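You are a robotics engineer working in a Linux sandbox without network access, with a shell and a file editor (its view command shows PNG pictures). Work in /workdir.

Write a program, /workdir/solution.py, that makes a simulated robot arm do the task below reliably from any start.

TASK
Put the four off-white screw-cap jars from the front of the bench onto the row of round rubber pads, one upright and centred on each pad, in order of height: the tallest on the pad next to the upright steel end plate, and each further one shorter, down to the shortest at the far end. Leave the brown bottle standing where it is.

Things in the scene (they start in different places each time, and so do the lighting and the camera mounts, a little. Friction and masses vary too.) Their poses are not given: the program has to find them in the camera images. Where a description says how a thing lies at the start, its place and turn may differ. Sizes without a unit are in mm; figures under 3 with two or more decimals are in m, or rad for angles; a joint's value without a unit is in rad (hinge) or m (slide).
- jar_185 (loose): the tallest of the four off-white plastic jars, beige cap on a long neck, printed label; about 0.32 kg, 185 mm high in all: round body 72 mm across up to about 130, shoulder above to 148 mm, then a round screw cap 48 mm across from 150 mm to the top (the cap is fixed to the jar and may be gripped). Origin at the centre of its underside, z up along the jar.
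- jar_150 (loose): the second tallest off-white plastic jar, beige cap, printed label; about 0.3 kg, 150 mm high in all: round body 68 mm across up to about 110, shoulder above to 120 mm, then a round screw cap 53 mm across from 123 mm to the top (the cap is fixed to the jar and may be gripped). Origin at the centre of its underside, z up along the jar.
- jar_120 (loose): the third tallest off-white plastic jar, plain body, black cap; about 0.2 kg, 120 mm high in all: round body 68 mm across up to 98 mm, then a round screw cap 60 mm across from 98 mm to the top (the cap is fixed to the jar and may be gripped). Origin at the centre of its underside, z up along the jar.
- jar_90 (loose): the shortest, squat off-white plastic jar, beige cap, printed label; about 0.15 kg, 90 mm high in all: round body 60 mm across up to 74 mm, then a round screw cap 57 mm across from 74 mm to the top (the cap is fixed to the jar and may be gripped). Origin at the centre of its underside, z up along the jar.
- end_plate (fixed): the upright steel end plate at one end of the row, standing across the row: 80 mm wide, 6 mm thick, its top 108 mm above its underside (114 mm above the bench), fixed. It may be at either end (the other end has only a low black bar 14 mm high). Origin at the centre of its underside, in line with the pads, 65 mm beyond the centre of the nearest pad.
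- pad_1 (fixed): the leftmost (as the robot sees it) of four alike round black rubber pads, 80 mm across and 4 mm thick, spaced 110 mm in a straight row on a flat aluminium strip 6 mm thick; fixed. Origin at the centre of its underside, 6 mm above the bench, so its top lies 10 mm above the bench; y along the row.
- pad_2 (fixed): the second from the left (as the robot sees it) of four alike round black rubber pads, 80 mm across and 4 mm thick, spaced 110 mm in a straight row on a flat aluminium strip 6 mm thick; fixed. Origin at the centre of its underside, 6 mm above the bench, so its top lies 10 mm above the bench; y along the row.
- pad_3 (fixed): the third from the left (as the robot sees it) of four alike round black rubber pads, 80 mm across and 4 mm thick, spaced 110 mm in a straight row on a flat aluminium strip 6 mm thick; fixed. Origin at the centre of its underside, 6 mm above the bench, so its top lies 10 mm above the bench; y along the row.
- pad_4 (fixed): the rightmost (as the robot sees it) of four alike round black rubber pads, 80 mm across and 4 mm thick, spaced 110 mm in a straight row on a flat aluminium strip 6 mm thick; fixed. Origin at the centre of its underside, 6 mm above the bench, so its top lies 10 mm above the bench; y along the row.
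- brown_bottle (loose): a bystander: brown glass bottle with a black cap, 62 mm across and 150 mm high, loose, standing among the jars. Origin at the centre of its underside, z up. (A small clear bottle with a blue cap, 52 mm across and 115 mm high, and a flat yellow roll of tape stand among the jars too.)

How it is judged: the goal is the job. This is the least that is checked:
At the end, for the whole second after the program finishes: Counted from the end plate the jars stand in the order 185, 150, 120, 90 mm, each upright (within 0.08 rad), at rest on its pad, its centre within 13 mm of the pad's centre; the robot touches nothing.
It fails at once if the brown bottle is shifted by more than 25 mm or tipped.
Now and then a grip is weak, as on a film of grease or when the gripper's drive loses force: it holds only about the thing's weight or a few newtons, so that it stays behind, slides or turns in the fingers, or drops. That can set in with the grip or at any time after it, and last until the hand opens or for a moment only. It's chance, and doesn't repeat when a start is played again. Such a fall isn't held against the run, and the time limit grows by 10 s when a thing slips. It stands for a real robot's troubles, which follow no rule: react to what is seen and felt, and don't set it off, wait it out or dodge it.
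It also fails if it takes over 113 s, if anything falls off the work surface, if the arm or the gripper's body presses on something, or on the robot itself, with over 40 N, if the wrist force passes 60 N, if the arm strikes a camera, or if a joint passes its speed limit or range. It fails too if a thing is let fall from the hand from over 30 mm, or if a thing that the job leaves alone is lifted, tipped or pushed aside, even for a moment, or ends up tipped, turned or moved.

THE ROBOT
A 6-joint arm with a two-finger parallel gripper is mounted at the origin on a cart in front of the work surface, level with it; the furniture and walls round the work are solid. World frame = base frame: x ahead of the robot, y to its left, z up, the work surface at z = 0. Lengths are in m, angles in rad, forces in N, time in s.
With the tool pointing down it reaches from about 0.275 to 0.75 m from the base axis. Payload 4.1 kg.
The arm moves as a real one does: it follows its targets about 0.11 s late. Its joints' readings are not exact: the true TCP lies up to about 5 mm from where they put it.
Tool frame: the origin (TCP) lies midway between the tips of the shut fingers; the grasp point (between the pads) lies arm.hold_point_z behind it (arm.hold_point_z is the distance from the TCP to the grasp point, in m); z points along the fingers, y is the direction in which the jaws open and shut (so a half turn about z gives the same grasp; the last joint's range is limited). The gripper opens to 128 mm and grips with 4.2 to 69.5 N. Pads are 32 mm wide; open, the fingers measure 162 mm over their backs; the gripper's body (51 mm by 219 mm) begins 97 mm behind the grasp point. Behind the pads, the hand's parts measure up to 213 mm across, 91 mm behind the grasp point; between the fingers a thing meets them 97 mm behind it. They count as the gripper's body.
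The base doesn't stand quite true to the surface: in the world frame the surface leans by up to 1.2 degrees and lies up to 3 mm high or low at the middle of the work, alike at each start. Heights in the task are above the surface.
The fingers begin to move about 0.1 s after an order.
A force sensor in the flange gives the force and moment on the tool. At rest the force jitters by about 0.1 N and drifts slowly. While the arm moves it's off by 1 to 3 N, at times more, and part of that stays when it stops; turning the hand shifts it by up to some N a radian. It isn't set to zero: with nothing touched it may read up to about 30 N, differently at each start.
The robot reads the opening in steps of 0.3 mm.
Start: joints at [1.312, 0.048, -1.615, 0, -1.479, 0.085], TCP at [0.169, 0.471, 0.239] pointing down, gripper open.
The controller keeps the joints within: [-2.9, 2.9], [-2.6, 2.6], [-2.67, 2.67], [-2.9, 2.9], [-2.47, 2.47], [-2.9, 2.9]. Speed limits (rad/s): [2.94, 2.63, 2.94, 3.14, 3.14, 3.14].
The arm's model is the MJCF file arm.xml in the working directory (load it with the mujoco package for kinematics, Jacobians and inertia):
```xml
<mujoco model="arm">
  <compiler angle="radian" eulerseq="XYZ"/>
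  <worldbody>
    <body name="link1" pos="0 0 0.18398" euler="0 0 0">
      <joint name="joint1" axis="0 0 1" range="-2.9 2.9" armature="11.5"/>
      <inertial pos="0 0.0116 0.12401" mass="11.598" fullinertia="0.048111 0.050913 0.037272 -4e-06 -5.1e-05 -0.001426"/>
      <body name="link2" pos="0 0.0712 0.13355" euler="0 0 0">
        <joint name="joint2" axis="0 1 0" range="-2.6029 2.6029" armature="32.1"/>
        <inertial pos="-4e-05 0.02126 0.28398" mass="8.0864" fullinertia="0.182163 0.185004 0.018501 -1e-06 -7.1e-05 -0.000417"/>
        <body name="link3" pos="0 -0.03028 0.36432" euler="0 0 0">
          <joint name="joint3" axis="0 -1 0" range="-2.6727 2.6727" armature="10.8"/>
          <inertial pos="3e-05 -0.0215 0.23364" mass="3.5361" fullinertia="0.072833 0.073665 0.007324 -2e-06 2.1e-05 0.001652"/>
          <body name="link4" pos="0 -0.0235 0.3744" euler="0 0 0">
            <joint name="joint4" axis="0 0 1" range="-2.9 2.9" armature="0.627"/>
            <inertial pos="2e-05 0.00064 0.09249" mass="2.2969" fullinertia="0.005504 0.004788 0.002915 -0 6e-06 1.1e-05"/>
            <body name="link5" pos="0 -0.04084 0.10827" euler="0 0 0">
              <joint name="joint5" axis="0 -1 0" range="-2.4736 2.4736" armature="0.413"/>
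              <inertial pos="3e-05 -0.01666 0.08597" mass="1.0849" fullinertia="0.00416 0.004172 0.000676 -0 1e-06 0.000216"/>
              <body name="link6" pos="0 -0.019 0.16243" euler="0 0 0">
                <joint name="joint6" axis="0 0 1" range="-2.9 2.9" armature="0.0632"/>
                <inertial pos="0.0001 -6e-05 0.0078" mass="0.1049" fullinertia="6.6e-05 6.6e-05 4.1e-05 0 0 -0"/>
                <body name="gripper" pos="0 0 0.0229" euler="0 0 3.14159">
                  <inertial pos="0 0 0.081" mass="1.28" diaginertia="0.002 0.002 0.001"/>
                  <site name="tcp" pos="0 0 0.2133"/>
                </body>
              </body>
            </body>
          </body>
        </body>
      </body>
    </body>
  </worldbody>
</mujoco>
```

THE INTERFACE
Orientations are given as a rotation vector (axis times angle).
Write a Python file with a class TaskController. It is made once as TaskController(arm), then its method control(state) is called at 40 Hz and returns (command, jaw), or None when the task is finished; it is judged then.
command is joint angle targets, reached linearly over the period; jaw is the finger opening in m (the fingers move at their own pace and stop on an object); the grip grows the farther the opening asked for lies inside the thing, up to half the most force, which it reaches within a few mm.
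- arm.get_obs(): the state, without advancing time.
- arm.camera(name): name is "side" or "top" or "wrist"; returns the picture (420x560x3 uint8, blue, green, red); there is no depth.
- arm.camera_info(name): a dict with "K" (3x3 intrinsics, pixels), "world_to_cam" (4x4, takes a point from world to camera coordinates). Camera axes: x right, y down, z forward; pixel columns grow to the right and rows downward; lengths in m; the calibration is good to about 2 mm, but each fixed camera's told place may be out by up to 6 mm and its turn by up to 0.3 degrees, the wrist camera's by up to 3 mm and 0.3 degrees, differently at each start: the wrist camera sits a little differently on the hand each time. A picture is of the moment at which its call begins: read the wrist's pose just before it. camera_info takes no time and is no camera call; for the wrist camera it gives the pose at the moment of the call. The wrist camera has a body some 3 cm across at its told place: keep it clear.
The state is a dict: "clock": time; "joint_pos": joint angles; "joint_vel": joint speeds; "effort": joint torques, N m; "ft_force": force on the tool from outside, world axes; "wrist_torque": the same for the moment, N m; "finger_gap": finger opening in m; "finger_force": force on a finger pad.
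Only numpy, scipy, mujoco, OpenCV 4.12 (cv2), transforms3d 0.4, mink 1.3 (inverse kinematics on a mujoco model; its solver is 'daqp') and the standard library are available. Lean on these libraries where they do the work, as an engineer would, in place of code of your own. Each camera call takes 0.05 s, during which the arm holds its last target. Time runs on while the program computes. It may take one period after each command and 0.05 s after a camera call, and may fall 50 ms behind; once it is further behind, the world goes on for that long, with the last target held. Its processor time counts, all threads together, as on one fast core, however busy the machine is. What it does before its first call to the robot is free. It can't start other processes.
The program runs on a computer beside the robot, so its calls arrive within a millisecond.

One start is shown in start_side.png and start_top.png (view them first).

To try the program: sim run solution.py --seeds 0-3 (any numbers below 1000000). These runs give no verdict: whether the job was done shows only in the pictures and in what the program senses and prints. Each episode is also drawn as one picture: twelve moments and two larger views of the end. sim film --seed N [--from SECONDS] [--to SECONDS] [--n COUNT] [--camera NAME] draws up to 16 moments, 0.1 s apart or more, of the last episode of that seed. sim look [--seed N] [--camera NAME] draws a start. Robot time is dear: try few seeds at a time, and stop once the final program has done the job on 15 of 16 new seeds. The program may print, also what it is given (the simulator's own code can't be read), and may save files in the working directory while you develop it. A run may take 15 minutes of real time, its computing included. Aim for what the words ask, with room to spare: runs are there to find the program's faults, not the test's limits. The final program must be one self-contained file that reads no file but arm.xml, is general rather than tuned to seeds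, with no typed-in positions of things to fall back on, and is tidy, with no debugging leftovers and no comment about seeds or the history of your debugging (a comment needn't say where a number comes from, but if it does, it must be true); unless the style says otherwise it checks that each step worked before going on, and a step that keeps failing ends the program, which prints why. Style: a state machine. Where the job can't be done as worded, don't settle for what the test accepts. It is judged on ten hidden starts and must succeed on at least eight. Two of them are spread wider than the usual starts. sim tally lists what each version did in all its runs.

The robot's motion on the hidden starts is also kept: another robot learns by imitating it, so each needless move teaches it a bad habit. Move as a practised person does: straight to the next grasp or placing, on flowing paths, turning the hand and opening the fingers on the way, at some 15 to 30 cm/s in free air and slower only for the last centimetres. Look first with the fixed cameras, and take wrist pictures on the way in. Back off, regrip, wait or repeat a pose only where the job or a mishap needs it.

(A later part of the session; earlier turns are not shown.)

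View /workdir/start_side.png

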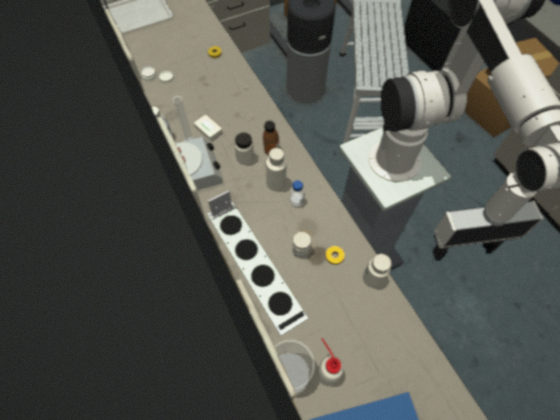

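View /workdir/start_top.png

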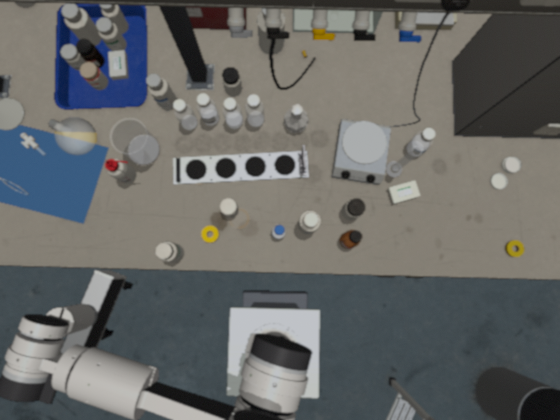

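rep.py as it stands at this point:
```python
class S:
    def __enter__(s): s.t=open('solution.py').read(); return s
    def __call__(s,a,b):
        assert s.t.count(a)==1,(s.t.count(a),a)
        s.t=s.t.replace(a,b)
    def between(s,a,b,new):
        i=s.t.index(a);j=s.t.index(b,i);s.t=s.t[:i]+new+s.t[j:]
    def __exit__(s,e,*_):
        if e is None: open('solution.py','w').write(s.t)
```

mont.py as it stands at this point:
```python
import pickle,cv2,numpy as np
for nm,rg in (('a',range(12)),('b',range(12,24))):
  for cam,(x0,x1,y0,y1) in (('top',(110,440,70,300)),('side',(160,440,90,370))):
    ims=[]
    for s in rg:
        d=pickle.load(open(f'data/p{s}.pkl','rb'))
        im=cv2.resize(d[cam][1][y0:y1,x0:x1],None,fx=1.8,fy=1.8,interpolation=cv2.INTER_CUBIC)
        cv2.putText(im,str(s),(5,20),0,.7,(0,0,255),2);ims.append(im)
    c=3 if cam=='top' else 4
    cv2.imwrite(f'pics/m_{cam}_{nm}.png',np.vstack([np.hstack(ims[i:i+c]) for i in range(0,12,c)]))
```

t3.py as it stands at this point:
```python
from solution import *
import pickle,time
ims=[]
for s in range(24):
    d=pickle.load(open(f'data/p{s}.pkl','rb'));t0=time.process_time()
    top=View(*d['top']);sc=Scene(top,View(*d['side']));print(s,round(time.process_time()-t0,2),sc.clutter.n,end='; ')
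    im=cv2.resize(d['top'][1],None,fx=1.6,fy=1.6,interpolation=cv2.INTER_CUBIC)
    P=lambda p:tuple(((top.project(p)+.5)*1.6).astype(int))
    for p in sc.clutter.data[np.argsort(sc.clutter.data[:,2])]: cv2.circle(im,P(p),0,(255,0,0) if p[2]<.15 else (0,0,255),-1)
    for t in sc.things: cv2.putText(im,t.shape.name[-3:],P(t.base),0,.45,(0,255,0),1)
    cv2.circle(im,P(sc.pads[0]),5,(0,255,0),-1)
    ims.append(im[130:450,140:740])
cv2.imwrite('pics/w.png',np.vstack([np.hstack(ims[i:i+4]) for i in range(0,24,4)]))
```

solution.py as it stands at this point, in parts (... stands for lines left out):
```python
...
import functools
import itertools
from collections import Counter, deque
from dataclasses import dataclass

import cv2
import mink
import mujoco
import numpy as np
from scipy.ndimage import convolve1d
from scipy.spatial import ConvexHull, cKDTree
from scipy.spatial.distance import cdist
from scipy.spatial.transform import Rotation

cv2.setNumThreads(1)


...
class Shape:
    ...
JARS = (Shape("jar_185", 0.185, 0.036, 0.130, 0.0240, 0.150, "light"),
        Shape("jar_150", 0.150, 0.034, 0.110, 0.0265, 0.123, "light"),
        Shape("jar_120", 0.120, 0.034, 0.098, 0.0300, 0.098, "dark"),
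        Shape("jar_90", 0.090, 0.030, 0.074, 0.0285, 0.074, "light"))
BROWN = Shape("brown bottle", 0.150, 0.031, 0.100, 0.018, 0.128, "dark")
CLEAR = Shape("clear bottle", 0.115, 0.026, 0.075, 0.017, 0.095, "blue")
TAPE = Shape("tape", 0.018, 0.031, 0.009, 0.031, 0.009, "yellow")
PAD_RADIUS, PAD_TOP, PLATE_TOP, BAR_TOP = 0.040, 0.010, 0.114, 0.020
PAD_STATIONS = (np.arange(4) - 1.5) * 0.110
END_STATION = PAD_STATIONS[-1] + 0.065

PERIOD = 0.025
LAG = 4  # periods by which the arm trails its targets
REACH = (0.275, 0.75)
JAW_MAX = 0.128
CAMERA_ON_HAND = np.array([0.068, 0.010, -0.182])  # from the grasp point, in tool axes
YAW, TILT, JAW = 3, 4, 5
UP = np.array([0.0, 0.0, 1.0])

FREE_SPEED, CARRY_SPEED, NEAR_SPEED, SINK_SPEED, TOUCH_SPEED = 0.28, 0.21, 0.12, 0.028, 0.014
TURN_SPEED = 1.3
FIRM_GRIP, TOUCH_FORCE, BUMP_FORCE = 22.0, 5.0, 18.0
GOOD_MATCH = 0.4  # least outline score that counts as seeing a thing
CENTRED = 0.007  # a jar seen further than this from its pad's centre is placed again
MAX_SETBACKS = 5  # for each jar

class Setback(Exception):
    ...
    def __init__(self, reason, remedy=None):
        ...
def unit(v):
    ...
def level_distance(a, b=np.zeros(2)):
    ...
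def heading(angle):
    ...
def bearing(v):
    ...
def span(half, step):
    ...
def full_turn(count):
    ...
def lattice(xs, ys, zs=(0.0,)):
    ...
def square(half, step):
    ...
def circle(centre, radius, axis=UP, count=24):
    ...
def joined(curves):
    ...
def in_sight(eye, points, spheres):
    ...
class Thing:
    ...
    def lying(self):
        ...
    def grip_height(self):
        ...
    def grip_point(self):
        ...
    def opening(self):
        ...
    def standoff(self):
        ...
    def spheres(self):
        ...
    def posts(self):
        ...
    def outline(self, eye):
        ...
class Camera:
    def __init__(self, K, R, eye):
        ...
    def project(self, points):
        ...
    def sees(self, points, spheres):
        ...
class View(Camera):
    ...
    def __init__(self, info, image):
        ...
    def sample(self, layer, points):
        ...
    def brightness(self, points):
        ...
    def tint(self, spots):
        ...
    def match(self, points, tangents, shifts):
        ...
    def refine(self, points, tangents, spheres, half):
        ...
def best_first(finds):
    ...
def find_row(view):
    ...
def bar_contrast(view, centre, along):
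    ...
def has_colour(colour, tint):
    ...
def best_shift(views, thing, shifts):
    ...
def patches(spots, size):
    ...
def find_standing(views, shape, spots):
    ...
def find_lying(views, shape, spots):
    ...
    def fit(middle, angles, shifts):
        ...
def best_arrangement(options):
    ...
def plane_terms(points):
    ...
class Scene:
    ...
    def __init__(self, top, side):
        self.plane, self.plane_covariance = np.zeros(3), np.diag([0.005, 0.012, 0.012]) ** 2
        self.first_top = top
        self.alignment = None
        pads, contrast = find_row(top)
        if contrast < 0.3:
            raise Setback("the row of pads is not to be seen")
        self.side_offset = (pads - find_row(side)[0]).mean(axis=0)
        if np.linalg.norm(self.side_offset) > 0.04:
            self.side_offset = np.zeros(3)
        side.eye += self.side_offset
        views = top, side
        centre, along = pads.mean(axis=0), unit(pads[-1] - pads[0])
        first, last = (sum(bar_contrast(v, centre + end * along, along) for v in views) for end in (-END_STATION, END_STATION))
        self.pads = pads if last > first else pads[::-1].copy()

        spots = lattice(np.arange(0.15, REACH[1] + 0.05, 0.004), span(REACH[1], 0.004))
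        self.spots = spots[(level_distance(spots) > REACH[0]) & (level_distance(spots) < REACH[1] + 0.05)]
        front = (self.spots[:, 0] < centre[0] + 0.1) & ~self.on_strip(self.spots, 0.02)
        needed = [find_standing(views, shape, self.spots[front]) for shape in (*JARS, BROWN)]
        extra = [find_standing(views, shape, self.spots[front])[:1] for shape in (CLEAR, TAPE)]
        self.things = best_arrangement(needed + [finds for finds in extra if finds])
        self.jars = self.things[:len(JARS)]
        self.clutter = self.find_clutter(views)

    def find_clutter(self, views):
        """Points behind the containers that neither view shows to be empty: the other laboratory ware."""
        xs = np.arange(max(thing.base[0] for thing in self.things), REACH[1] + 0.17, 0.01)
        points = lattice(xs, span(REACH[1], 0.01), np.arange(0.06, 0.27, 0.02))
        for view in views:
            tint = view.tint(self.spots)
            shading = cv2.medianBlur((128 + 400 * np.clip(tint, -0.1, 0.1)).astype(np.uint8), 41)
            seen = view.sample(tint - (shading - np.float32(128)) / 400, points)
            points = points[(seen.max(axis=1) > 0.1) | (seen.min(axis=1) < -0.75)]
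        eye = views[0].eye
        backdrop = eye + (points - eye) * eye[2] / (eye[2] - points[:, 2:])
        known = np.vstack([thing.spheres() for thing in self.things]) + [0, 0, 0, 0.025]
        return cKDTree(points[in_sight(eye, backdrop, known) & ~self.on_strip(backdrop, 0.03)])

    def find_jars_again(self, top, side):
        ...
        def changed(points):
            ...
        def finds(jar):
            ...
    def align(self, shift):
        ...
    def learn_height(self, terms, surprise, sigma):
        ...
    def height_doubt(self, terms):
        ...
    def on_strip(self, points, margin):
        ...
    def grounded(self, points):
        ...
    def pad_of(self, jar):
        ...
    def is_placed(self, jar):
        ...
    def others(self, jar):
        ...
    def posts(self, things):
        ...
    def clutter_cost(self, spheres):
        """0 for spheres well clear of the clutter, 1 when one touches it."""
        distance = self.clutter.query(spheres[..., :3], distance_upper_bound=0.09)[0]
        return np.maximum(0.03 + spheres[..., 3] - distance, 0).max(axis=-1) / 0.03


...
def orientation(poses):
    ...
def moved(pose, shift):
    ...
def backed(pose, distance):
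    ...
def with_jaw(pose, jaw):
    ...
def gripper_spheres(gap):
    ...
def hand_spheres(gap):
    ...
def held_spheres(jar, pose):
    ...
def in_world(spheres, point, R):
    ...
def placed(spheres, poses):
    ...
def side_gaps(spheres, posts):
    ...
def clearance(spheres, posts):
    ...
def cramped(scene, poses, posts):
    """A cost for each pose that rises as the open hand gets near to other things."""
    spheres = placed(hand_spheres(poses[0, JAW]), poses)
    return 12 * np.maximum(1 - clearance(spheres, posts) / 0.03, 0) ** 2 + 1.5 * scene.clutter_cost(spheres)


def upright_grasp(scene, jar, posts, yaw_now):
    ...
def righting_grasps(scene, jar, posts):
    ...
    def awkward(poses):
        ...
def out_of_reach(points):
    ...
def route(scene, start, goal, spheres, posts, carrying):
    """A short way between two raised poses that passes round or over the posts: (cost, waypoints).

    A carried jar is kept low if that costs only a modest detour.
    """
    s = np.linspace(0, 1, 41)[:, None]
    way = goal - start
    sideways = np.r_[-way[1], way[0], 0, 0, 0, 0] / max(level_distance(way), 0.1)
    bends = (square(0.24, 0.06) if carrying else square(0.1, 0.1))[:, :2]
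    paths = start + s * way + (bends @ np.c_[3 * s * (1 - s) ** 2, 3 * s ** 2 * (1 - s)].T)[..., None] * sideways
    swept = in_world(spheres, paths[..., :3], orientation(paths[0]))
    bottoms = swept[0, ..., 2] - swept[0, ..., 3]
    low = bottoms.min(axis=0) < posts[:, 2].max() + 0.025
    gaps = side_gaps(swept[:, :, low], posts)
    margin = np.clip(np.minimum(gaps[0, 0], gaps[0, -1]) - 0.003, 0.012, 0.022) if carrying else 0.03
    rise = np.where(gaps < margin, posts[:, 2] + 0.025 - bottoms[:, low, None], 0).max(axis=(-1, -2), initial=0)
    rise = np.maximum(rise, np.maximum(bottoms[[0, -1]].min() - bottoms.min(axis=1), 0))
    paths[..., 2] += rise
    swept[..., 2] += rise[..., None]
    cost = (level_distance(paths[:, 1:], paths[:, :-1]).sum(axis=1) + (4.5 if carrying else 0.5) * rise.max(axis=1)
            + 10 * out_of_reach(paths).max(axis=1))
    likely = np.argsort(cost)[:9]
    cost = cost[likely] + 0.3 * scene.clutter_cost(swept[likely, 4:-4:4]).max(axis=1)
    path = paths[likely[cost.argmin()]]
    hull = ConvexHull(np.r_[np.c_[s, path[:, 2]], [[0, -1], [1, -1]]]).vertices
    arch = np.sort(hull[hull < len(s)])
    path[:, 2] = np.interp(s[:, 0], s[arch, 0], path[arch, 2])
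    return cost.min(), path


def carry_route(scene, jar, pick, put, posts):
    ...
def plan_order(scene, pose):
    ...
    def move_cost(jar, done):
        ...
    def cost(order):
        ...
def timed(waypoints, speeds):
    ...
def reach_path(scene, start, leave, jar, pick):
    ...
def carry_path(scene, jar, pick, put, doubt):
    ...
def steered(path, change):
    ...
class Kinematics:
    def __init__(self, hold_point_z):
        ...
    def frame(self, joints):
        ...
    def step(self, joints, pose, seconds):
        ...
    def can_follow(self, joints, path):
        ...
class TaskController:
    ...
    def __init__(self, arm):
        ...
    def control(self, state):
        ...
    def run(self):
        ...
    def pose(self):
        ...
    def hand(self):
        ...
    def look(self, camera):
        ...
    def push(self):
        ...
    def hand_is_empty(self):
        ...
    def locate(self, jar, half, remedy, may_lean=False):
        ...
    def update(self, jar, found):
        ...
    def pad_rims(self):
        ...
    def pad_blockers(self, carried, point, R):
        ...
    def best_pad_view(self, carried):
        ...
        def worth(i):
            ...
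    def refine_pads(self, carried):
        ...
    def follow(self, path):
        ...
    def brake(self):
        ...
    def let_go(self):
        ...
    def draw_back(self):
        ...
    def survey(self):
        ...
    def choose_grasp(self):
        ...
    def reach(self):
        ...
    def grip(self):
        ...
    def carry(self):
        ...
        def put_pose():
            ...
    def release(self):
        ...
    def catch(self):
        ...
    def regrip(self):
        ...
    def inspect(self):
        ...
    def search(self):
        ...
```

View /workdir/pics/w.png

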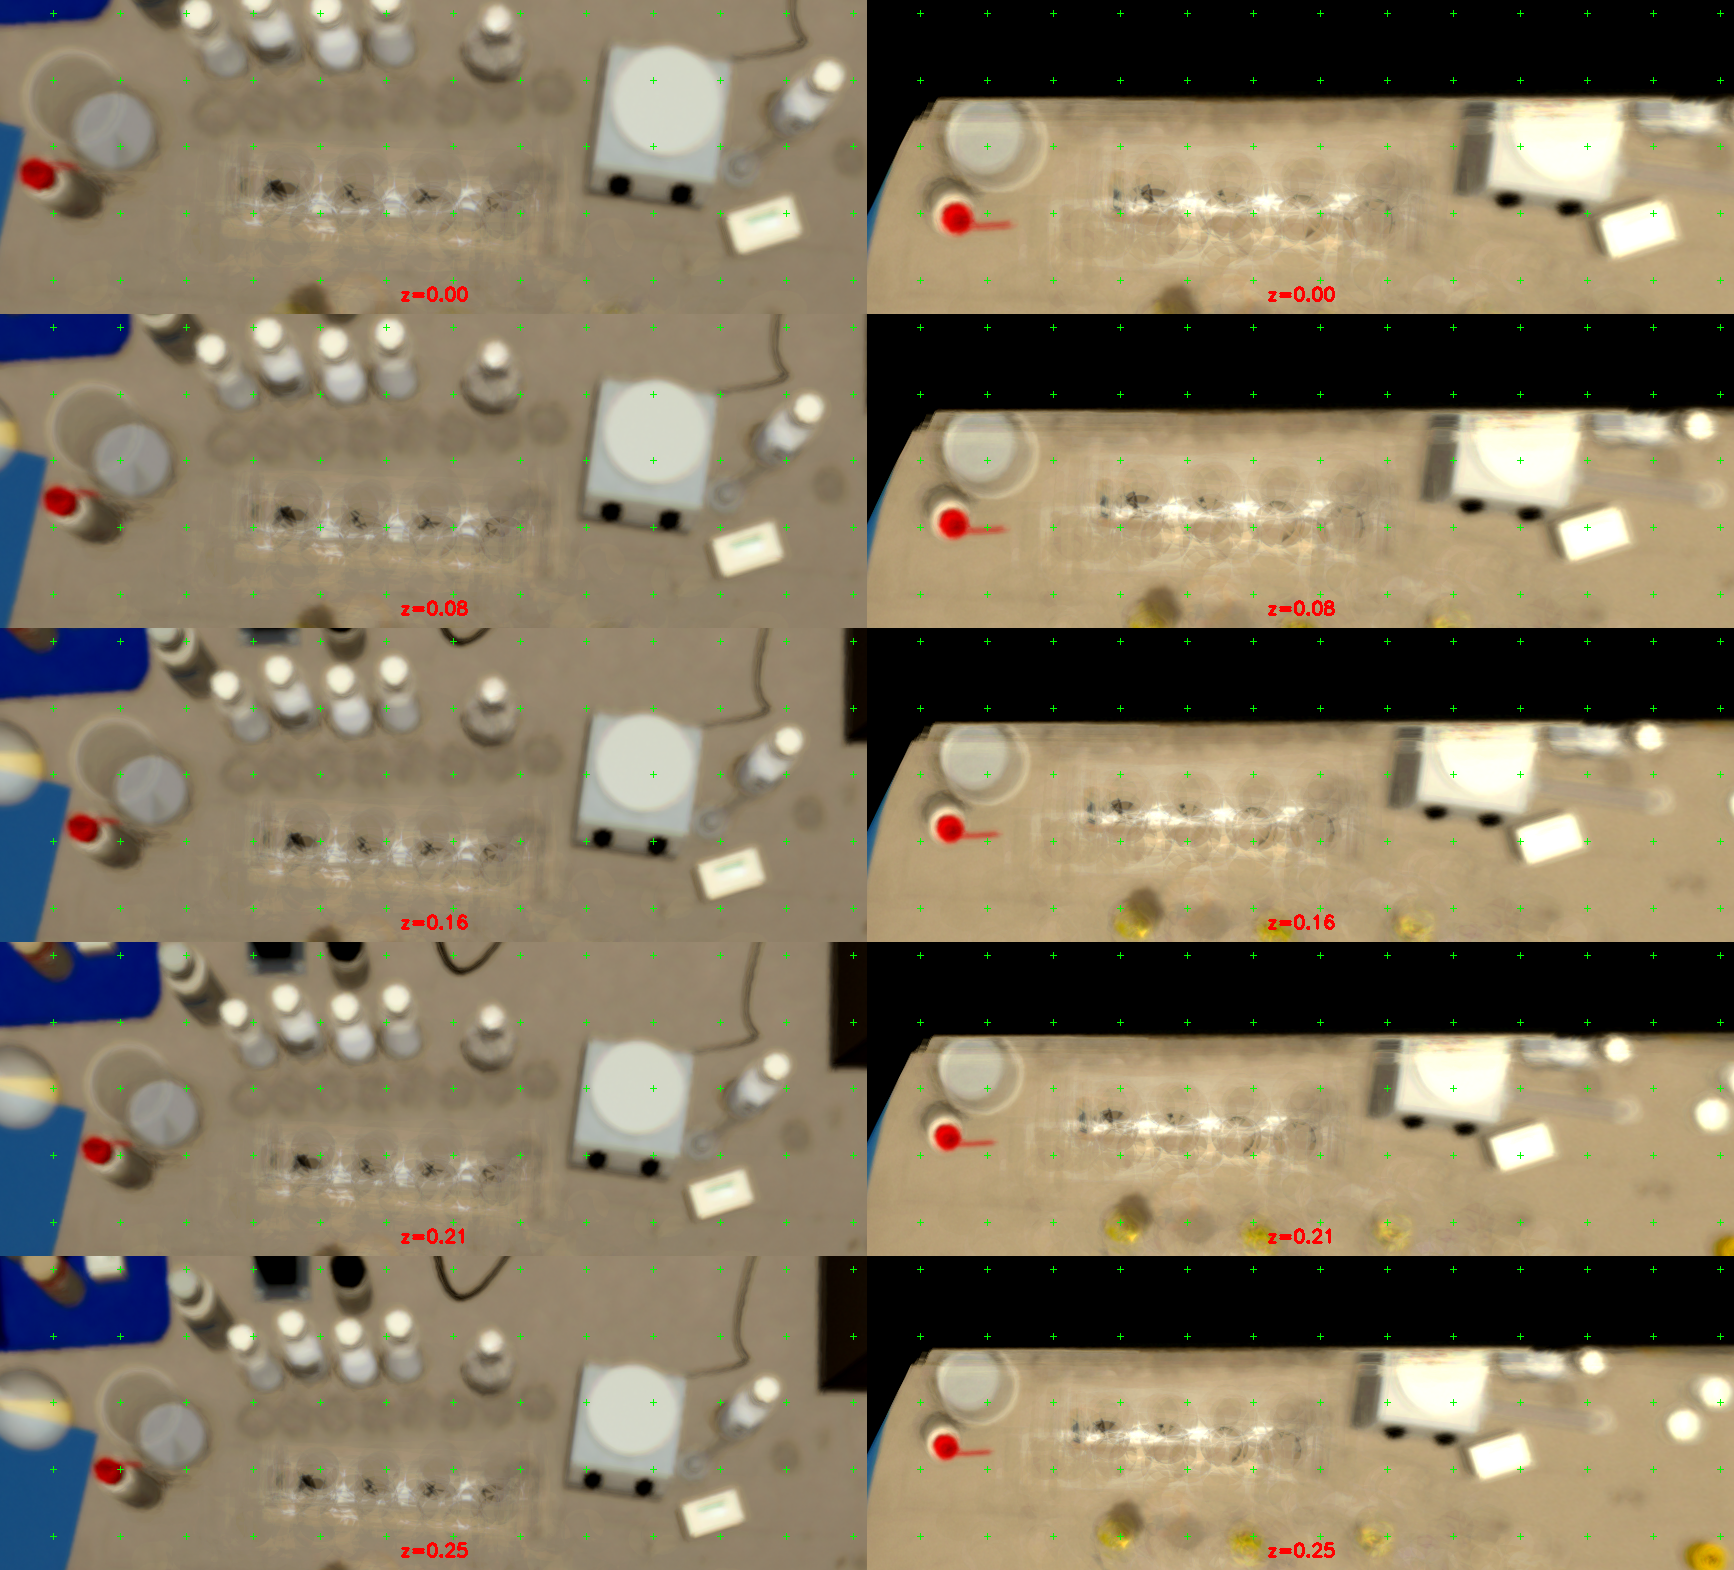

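```bash
cd /workdir; cat > t7.py <<'E'
import sys,pickle,copy
from solution import *
from multiprocessing import Pool
GT={'hot':[(.63+.025*(y+.2)/.185+.012+dx,y,.08,.012) for y in np.arange(-.21,-.38,-.01) for dx in np.arange(0,.2,.02)],
'cyl':[(.668,-.43,.25,.016),(.668,-.43,.01,.03)],'box':[(.58-k*.3,-.465+k,.02,.032) for k in(-.025,0,.025)],
'wash':[(.625,.555,.19,.033)]+[(.625,y,.215,.004) for y in(.49,.51,.53)],'beak':[(.72,.51,.18,.06)],'back':[(.84,y,.16,.033) for y in(.34,.27,.17,.09,-.06)]}
def clr(sp,posts,jar=None):
    c=clearance(sp,posts).min()
    if jar is not None: c=min(c,np.hypot(np.maximum(side_gaps(jar,posts),0),np.maximum(jar[...,2:3]-jar[...,3:]-posts[:,2],0)).min())
    return c
def play(sc,tag):
    pose=np.array([.169,.471,.25,1.227,0,.128]);leave=0;res=[]
    for j in plan_order(sc,pose):
        posts=sc.posts(sc.others(j));t,pick,put=upright_grasp(sc,j,posts,pose[YAW])
        p=reach_path(sc,pose,leave,j,pick);q=carry_path(sc,j,pick,put,.002)[:-50]
        sp=np.array([placed(hand_spheres(x[JAW]),x) for x in np.vstack([p[::2],pick,put])]);sq=placed(hand_spheres(2*j.shape.radius),q);h=placed(held_spheres(j,pick)[:1],q)
        r={k:min(clr(sp,np.array(g)),clr(sq,np.array(g),h)) for k,g in GT.items()}
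        r['reach']=clr(sp,posts[level_distance(posts,pose)>.01]);r['carry']=clr(sq,posts,h)
        res.append((tag,j.shape.name,r,q[:,2].max()-q[0,2],abs(pick[YAW]-pose[YAW])+abs(put[YAW]-pick[YAW]),(len(p)+len(q))/40,pick.round(2),put.round(2)))
        j.base=sc.pad_of(j).copy();pose=put;leave=j.standoff
    return res
def job(s):
    d=pickle.load(open(f'data/p{s}.pkl','rb'));s0=Scene(View(*d['top']),View(*d['side']));rng=np.random.default_rng(s)
    out=play(copy.deepcopy(s0),f'{s}real')
    for k in range(6):
        sc=copy.deepcopy(s0)
        sc.pads=np.array([rng.uniform(.52,.69),rng.uniform(.06,.22),.01])+PAD_STATIONS[:,None]*heading(np.pi/2*rng.choice([-1,1])+rng.uniform(-.12,.12));put=[]
        for t in sc.things:
            while 1:
                b=np.array([rng.uniform(.32,.58),rng.uniform(-.47,.5),0])
                if not sc.on_strip(b,.05) and all(level_distance(b,o)>.095 for o in put) and side_gaps(np.r_[b,.035][None],np.vstack(list(GT.values()))).min()>.03:break
            t.base=b;put.append(b)
        out+=play(sc,f'{s}.{k}')
    return out
R=sum(Pool(4).map(job,range(24)),[])
for nm,RR in(('real',[r for r in R if 'real' in r[0]]),('all',R)):
    print(nm,len(RR),{k:(round(1e3*min(r[2][k] for r in RR)),sum(r[2][k]<.01 for r in RR).item()) for k in R[0][2]},'high %.2f turn %.2f time %.2f'%tuple(np.mean([(r[3]>.09,r[4],r[5]) for r in RR],axis=0)))
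for r in sorted(R,key=lambda r:min(r[2].values()))[:10]: k=min(r[2],key=r[2].get);print(r[0],r[1],k,round(r[2][k]*1e3),round(r[3],2),r[6][:4],r[7][:4])
E
export OMP_NUM_THREADS=1; time python t7.py
python - <<'E'
from rep import S
with S() as r:
    r('''            points = points[(seen.max(axis=1) > 0.1) | (seen.min(axis=1) < -0.75)]
''','''            coloured = (np.ptp(seen, axis=1) > 0.07) & (seen.max(axis=1) > -0.05)
            points = points[coloured | (seen.max(axis=1) > 0.1) | (seen.min(axis=1) < -0.75)]
''')
    r("np.arange(0.06, 0.27, 0.02)","np.arange(0.04, 0.27, 0.02)")
    r('''        distance = self.clutter.query(spheres[..., :3], distance_upper_bound=0.09)[0]
        return np.maximum(0.03 + spheres[..., 3] - distance, 0).max(axis=-1) / 0.03
''','''        cells = np.moveaxis((spheres[..., :3] - CLUTTER_CORNER) / CLUTTER_CELL, -1, 0)
        gap = map_coordinates(self.clutter_distance, cells, order=1, mode="constant", cval=1.0) - spheres[..., 3]
        return np.maximum(1 - gap.min(axis=-1) / 0.06, 0) ** 2
''')
    r('''        return cKDTree(points[in_sight(eye, backdrop, known) & ~self.on_strip(backdrop, 0.03)])
''','''        points = points[in_sight(eye, backdrop, known) & ~self.on_strip(backdrop, 0.03)]
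        free = np.ones(CLUTTER_CELLS, bool)
        free[tuple(np.round((points - CLUTTER_CORNER) / CLUTTER_CELL).astype(int).T)] = False
        return distance_transform_edt(free, sampling=CLUTTER_CELL)
''')
    r.between('        """Points behind the containers','        for view in views:','''        """A grid of distances to the other laboratory ware: whatever, behind the jars, neither view shows empty."""
        points = CLUTTER_CORNER + CLUTTER_CELL * lattice(*map(np.arange, CLUTTER_CELLS))
        points = points[(points[:, 0] > max(thing.base[0] for thing in self.things)) & (abs(points[:, 2] - 0.15) < 0.12)]
''')
    r("self.clutter = self.find_clutter","self.clutter_distance = self.find_clutter")
    r("import convolve1d\nfrom scipy.spatial import ConvexHull, cKDTree","import convolve1d, distance_transform_edt, map_coordinates\nfrom scipy.spatial import ConvexHull")
    r("UP = np.array([0.0, 0.0, 1.0])\n","UP = np.array([0.0, 0.0, 1.0])\nCLUTTER_CORNER, CLUTTER_CELL, CLUTTER_CELLS = np.array([0.3, -0.75, 0.0]), np.array([0.01, 0.01, 0.02]), (65, 150, 20)\n")
    r('''            + 10 * out_of_reach(paths).max(axis=1))
    likely = np.argsort(cost)[:9]
    cost = cost[likely] + 0.3 * scene.clutter_cost(swept[likely, 4:-4:4]).max(axis=1)
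    path = paths[likely[cost.argmin()]]
''','''            + 10 * out_of_reach(paths).max(axis=1))
    crowding = scene.clutter_cost(swept[:, ::2])
    cost += 4 * (crowding.max(axis=1) - crowding[0, [0, -1]].max()) + 2 * crowding.mean(axis=1)
    path = paths[cost.argmin()]
''')
    r("1.5 * scene.clutter_cost(spheres)","3 * scene.clutter_cost(spheres)")
E
time python t7.py
```

```text
real 96 {'hot': (0, 2), 'cyl': (20, 0), 'box': (33, 0), 'wash': (34, 0), 'beak': (35, 0), 'back': (38, 0), 'reach': (24, 0), 'carry': (11, 0)} high 0.20 turn 0.44 time 6.56
all 672 {'hot': (0, 10), 'cyl': (-30, 2), 'box': (16, 0), 'wash': (-27, 5), 'beak': (-19, 2), 'back': (18, 0), 'reach': (22, 0), 'carry': (10, 1)} high 0.15 turn 0.46 time 6.58
23.2 jar_90 cyl -30 0.06 [ 0.46 -0.43  0.06  0.84] [ 0.64 -0.02  0.07  0.76]
22.4 jar_150 wash -27 0.03 [0.54 0.5  0.09 1.54] [0.59 0.03 0.1  1.55]
3.3 jar_90 beak -19 0.03 [0.49 0.04 0.06 2.38] [0.66 0.38 0.07 2.32]
3.3 jar_185 beak -16 0.03 [0.38 0.06 0.11 2.05] [0.67 0.05 0.12 1.97]
0.5 jar_90 cyl -13 0.06 [ 0.47 -0.46  0.06  1.32] [0.59 0.04 0.07 1.37]
10.2 jar_185 wash -6 0.03 [0.52 0.49 0.11 1.65] [0.59 0.33 0.12 1.6 ]
0.3 jar_120 hot 0 0.03 [ 0.55 -0.25  0.08 -0.83] [ 0.61  0.26  0.09 -0.79]
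5.5 jar_90 hot 0 0.04 [ 0.32 -0.43  0.06  1.47] [ 0.68 -0.05  0.07  2.03]
8real jar_90 hot 0 0.04 [ 0.44 -0.39  0.06  1.08] [ 0.65 -0.09  0.07  1.06]
9.3 jar_90 hot 0 0.06 [ 0.45 -0.34  0.06  1.55] [ 0.61 -0.01  0.07  1.18]
real 96 {'hot': (27, 0), 'cyl': (56, 0), 'box': (40, 0), 'wash': (34, 0), 'beak': (35, 0), 'back': (45, 0), 'reach': (23, 0), 'carry': (11, 0)} high 0.28 turn 0.70 time 6.73
all 672 {'hot': (15, 0), 'cyl': (50, 0), 'box': (35, 0), 'wash': (0, 1), 'beak': (-19, 6), 'back': (6, 1), 'reach': (22, 0), 'carry': (9, 3)} high 0.21 turn 0.68 time 6.71
3.3 jar_90 beak -19 0.03 [0.49 0.04 0.06 2.38] [0.66 0.38 0.07 2.32]
3.3 jar_185 beak -16 0.03 [0.38 0.06 0.11 1.35] [0.67 0.05 0.12 1.27]
19.3 jar_90 beak -7 0.15 [ 0.5  -0.24  0.06 -0.95] [ 0.66  0.38  0.07 -0.98]
19.3 jar_150 beak -6 0.03 [ 0.34  0.22  0.09 -0.92] [ 0.67  0.16  0.1  -0.87]
18.5 jar_120 wash 0 0.14 [0.55 0.48 0.08 1.31] [0.57 0.09 0.09 1.35]
3.4 jar_90 beak 5 0.15 [ 0.47 -0.37  0.06 -0.36] [ 0.6   0.37  0.07 -0.85]
4.0 jar_90 back 6 0.03 [0.43 0.3  0.06 1.2 ] [0.7  0.31 0.07 1.21]
12.1 jar_185 carry 9 0.18 [ 0.4  -0.3   0.11  1.05] [0.54 0.38 0.12 1.11]
0.5 jar_185 carry 9 0.18 [ 0.47 -0.28  0.11  0.66] [0.58 0.37 0.12 1.16]
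17.4 jar_185 carry 9 0.18 [ 0.36 -0.46  0.11  1.5 ] [0.67 0.34 0.12 1.87]

real	0m28.586s
user	1m36.238s
sys	0m13.955s

real	0m28.134s
user	1m36.575s
sys	0m10.071s
```

```bash
cd /workdir; cat > t3.py <<'E'
from solution import *
import pickle
ims=[];xs,ys=np.arange(.92,.3,-.0028),np.arange(.68,-.62,-.0028)
for s in range(24):
    d=pickle.load(open(f'data/p{s}.pkl','rb'));top=View(*d['top']);sc=Scene(top,View(*d['side']))
    im=top.sample(d['top'][1],lattice(xs,ys).reshape(len(xs),len(ys),3)).copy()
    P=np.argwhere(sc.clutter_distance==0)*CLUTTER_CELL+CLUTTER_CORNER
    for p in P[np.argsort(P[:,2])]: cv2.circle(im,(int((.68-p[1])/.0028),int((.92-p[0])/.0028)),1,(255,0,0) if p[2]<.15 else (0,0,255),-1)
    cv2.putText(im,str(s),(5,210),0,.6,(0,255,0),2);ims.append(im)
cv2.imwrite('pics/w.png',np.vstack([np.hstack(ims[i:i+4]) for i in range(0,24,4)]))
E
python t3.py
```

View /workdir/pics/w.png

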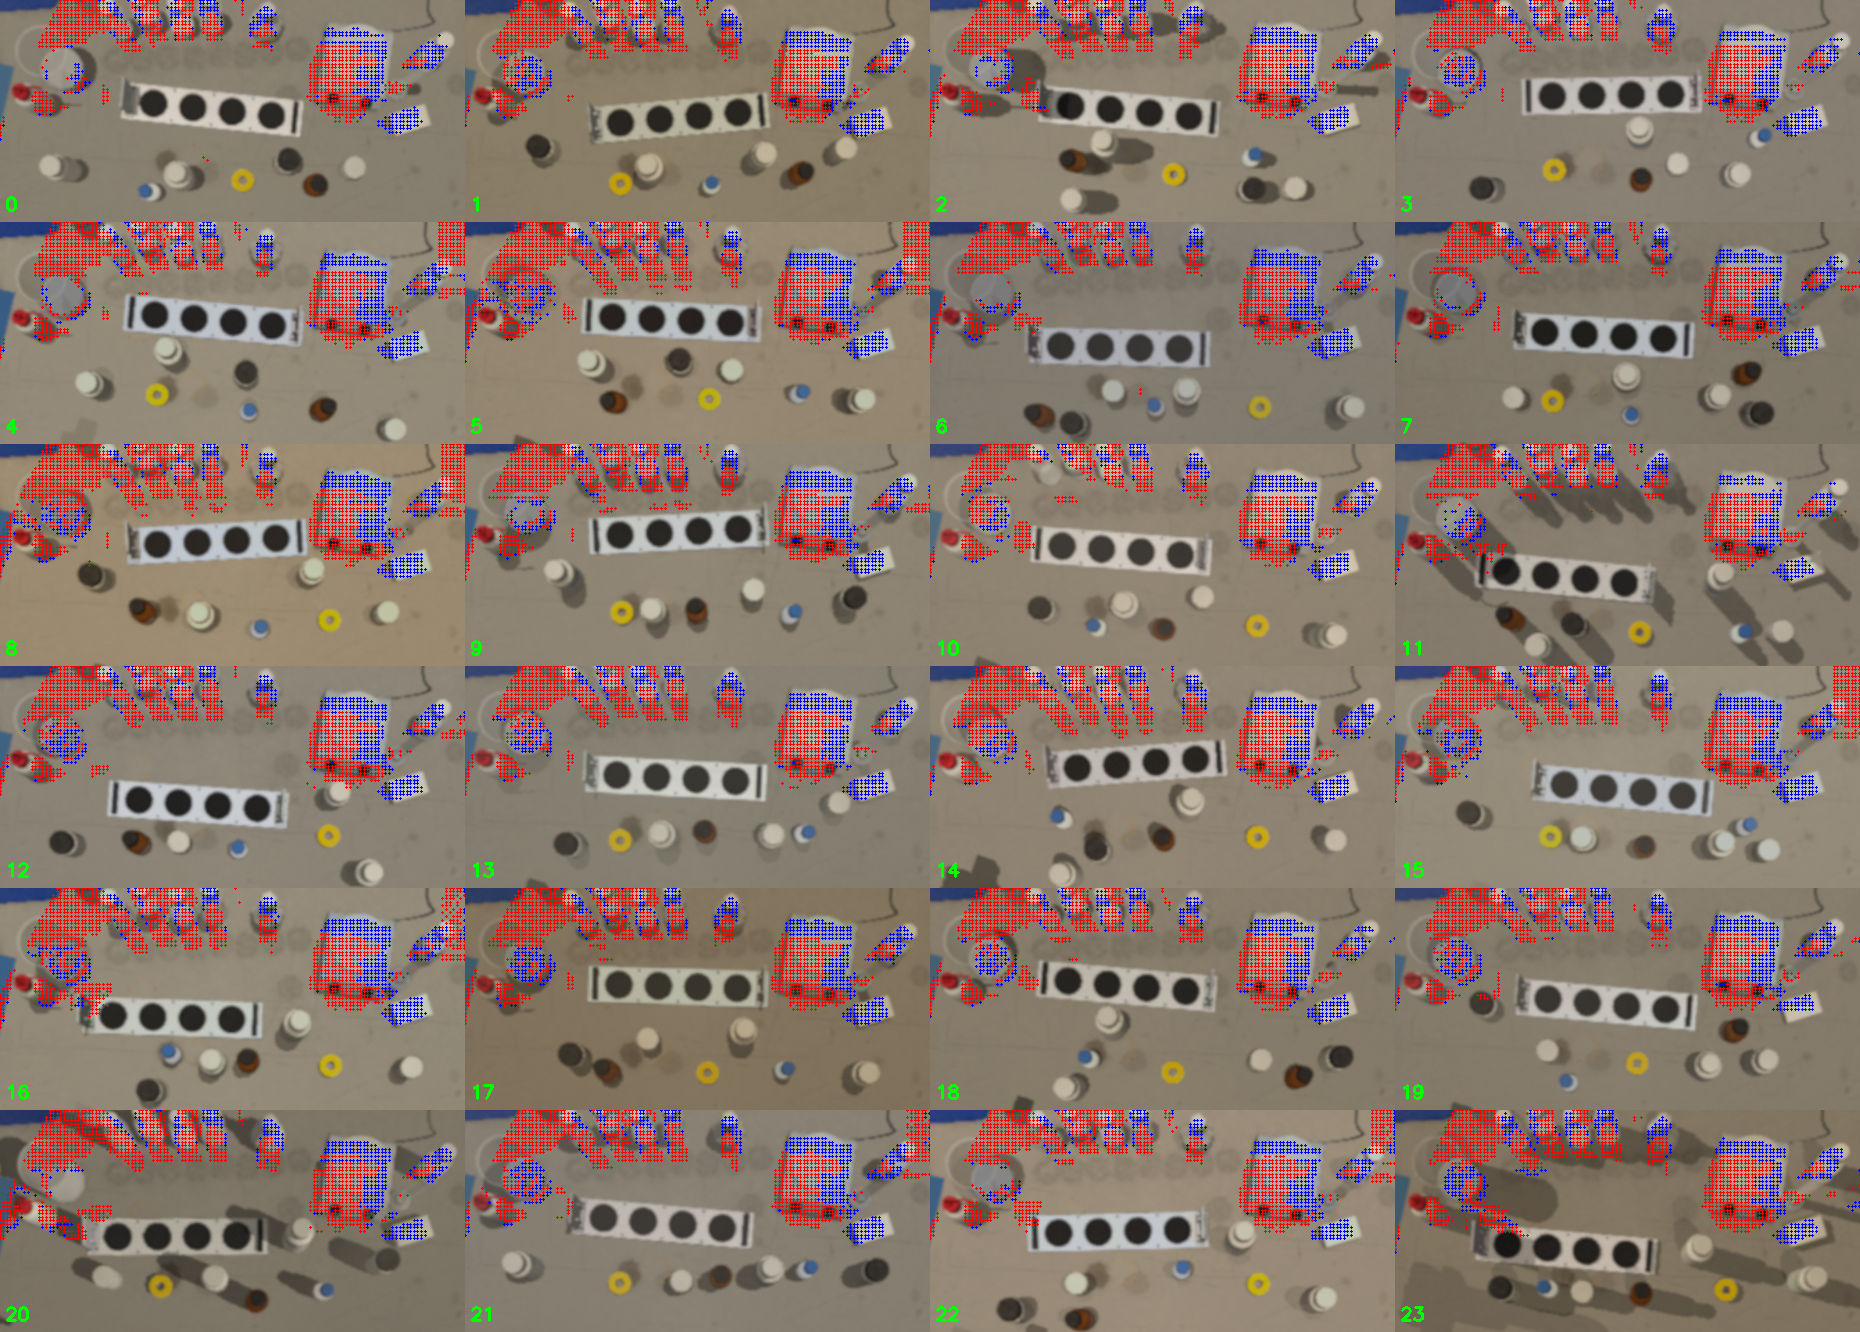

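```bash
cd /workdir; export OMP_NUM_THREADS=1; python - <<'E'
from rep import S
with S() as r:
    r('''        free = np.ones(CLUTTER_CELLS, bool)
        free[tuple(np.round((points - CLUTTER_CORNER) / CLUTTER_CELL).astype(int).T)] = False
        return distance_transform_edt(free, sampling=CLUTTER_CELL)
''','''        filled = np.zeros(CLUTTER_CELLS, bool)
        filled[tuple(np.round((points - CLUTTER_CORNER) / CLUTTER_CELL).astype(int).T)] = True
        supported = binary_dilation(filled[..., :4].any(axis=-1), iterations=2)
        return distance_transform_edt(~(filled & supported[..., None]), sampling=CLUTTER_CELL)
''')
    r("import convolve1d,","import binary_dilation, convolve1d,")
    r("gap.min(axis=-1) / 0.06","gap.min(axis=-1) / 0.05")
    r("            return [find for find in scored if find[0] > 0.5]\n",
      "            return [(score, t) for score, t in scored if score > 0.55 and all(apart(t, other) for other in others)]\n")
    r('''        others = np.vstack([thing.spheres() for thing in self.things if thing not in moved])
        spots = self.grounded(self.spots[cdist(self.spots[:, :2], others[:, :2]).min(axis=1) > 0.05])
''','''        others = [thing for thing in self.things if thing not in strayed]
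        spots = self.grounded(self.spots[cdist(self.spots[:, :2], [t.base[:2] for t in others]).min(axis=1) > 0.05])
''')
    r("        moved = [jar for","        strayed = [jar for")
    r("zip(moved, best_arrangement([finds(jar) for jar in moved]))","zip(strayed, best_arrangement([finds(jar) for jar in strayed]))")
    r('''        feet = [thing.posts()[:, :2] for _, thing in choice]
        if all(cdist(a, b).min() > 0.05 for a, b in itertools.combinations(feet, 2)):
            return [thing for _, thing in choice]
''','''        things = [thing for _, thing in choice]
        if all(apart(a, b) for a, b in itertools.combinations(things, 2)):
            return things
''')
    r("def best_arrangement",'''def apart(a, b):
    return cdist(a.posts()[:, :2], b.posts()[:, :2]).min() > 0.05


def best_arrangement''')
    r('''    speeds = np.where(np.linalg.norm(way[1:, :3] - put[:3], axis=1) < 0.03, NEAR_SPEED, CARRY_SPEED)
''','''    speeds = np.where(level_distance(way[1:], put) < 0.03, NEAR_SPEED, CARRY_SPEED)
''')
E
python t7.py
```

```text
real 96 {'hot': (18, 0), 'cyl': (54, 0), 'box': (40, 0), 'wash': (30, 0), 'beak': (51, 0), 'back': (37, 0), 'reach': (24, 0), 'carry': (13, 0)} high 0.25 turn 0.47 time 6.66
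all 672 {'hot': (15, 0), 'cyl': (48, 0), 'box': (35, 0), 'wash': (-22, 5), 'beak': (5, 1), 'back': (18, 0), 'reach': (21, 0), 'carry': (11, 0)} high 0.17 turn 0.48 time 6.66
22.4 jar_150 wash -22 0.03 [0.54 0.5  0.09 1.34] [0.59 0.03 0.1  1.35]
18.5 jar_120 wash -17 0.14 [0.55 0.48 0.08 1.61] [0.57 0.09 0.09 1.65]
7.2 jar_90 wash -13 0.04 [ 0.54  0.45  0.06 -1.31] [ 0.54  0.29  0.07 -1.31]
10.2 jar_185 wash 8 0.03 [0.52 0.49 0.11 1.25] [0.59 0.33 0.12 1.3 ]
8.1 jar_120 wash 10 0.1 [0.51 0.49 0.08 1.27] [0.54 0.06 0.09 1.31]
8.3 jar_90 wash 11 0.17 [0.51 0.49 0.06 1.27] [ 0.56 -0.03  0.07  1.24]
12.1 jar_185 carry 11 0.18 [ 0.4  -0.3   0.11  1.25] [0.54 0.38 0.12 1.21]
0.5 jar_185 carry 11 0.18 [ 0.47 -0.28  0.11  0.76] [0.58 0.37 0.12 1.26]
15.0 jar_185 carry 12 0.14 [ 0.47 -0.33  0.11 -0.71] [ 0.66  0.35  0.12 -1.3 ]
23real jar_150 carry 13 0.15 [ 0.44 -0.45  0.09  0.91] [0.53 0.25 0.1  0.94]
```

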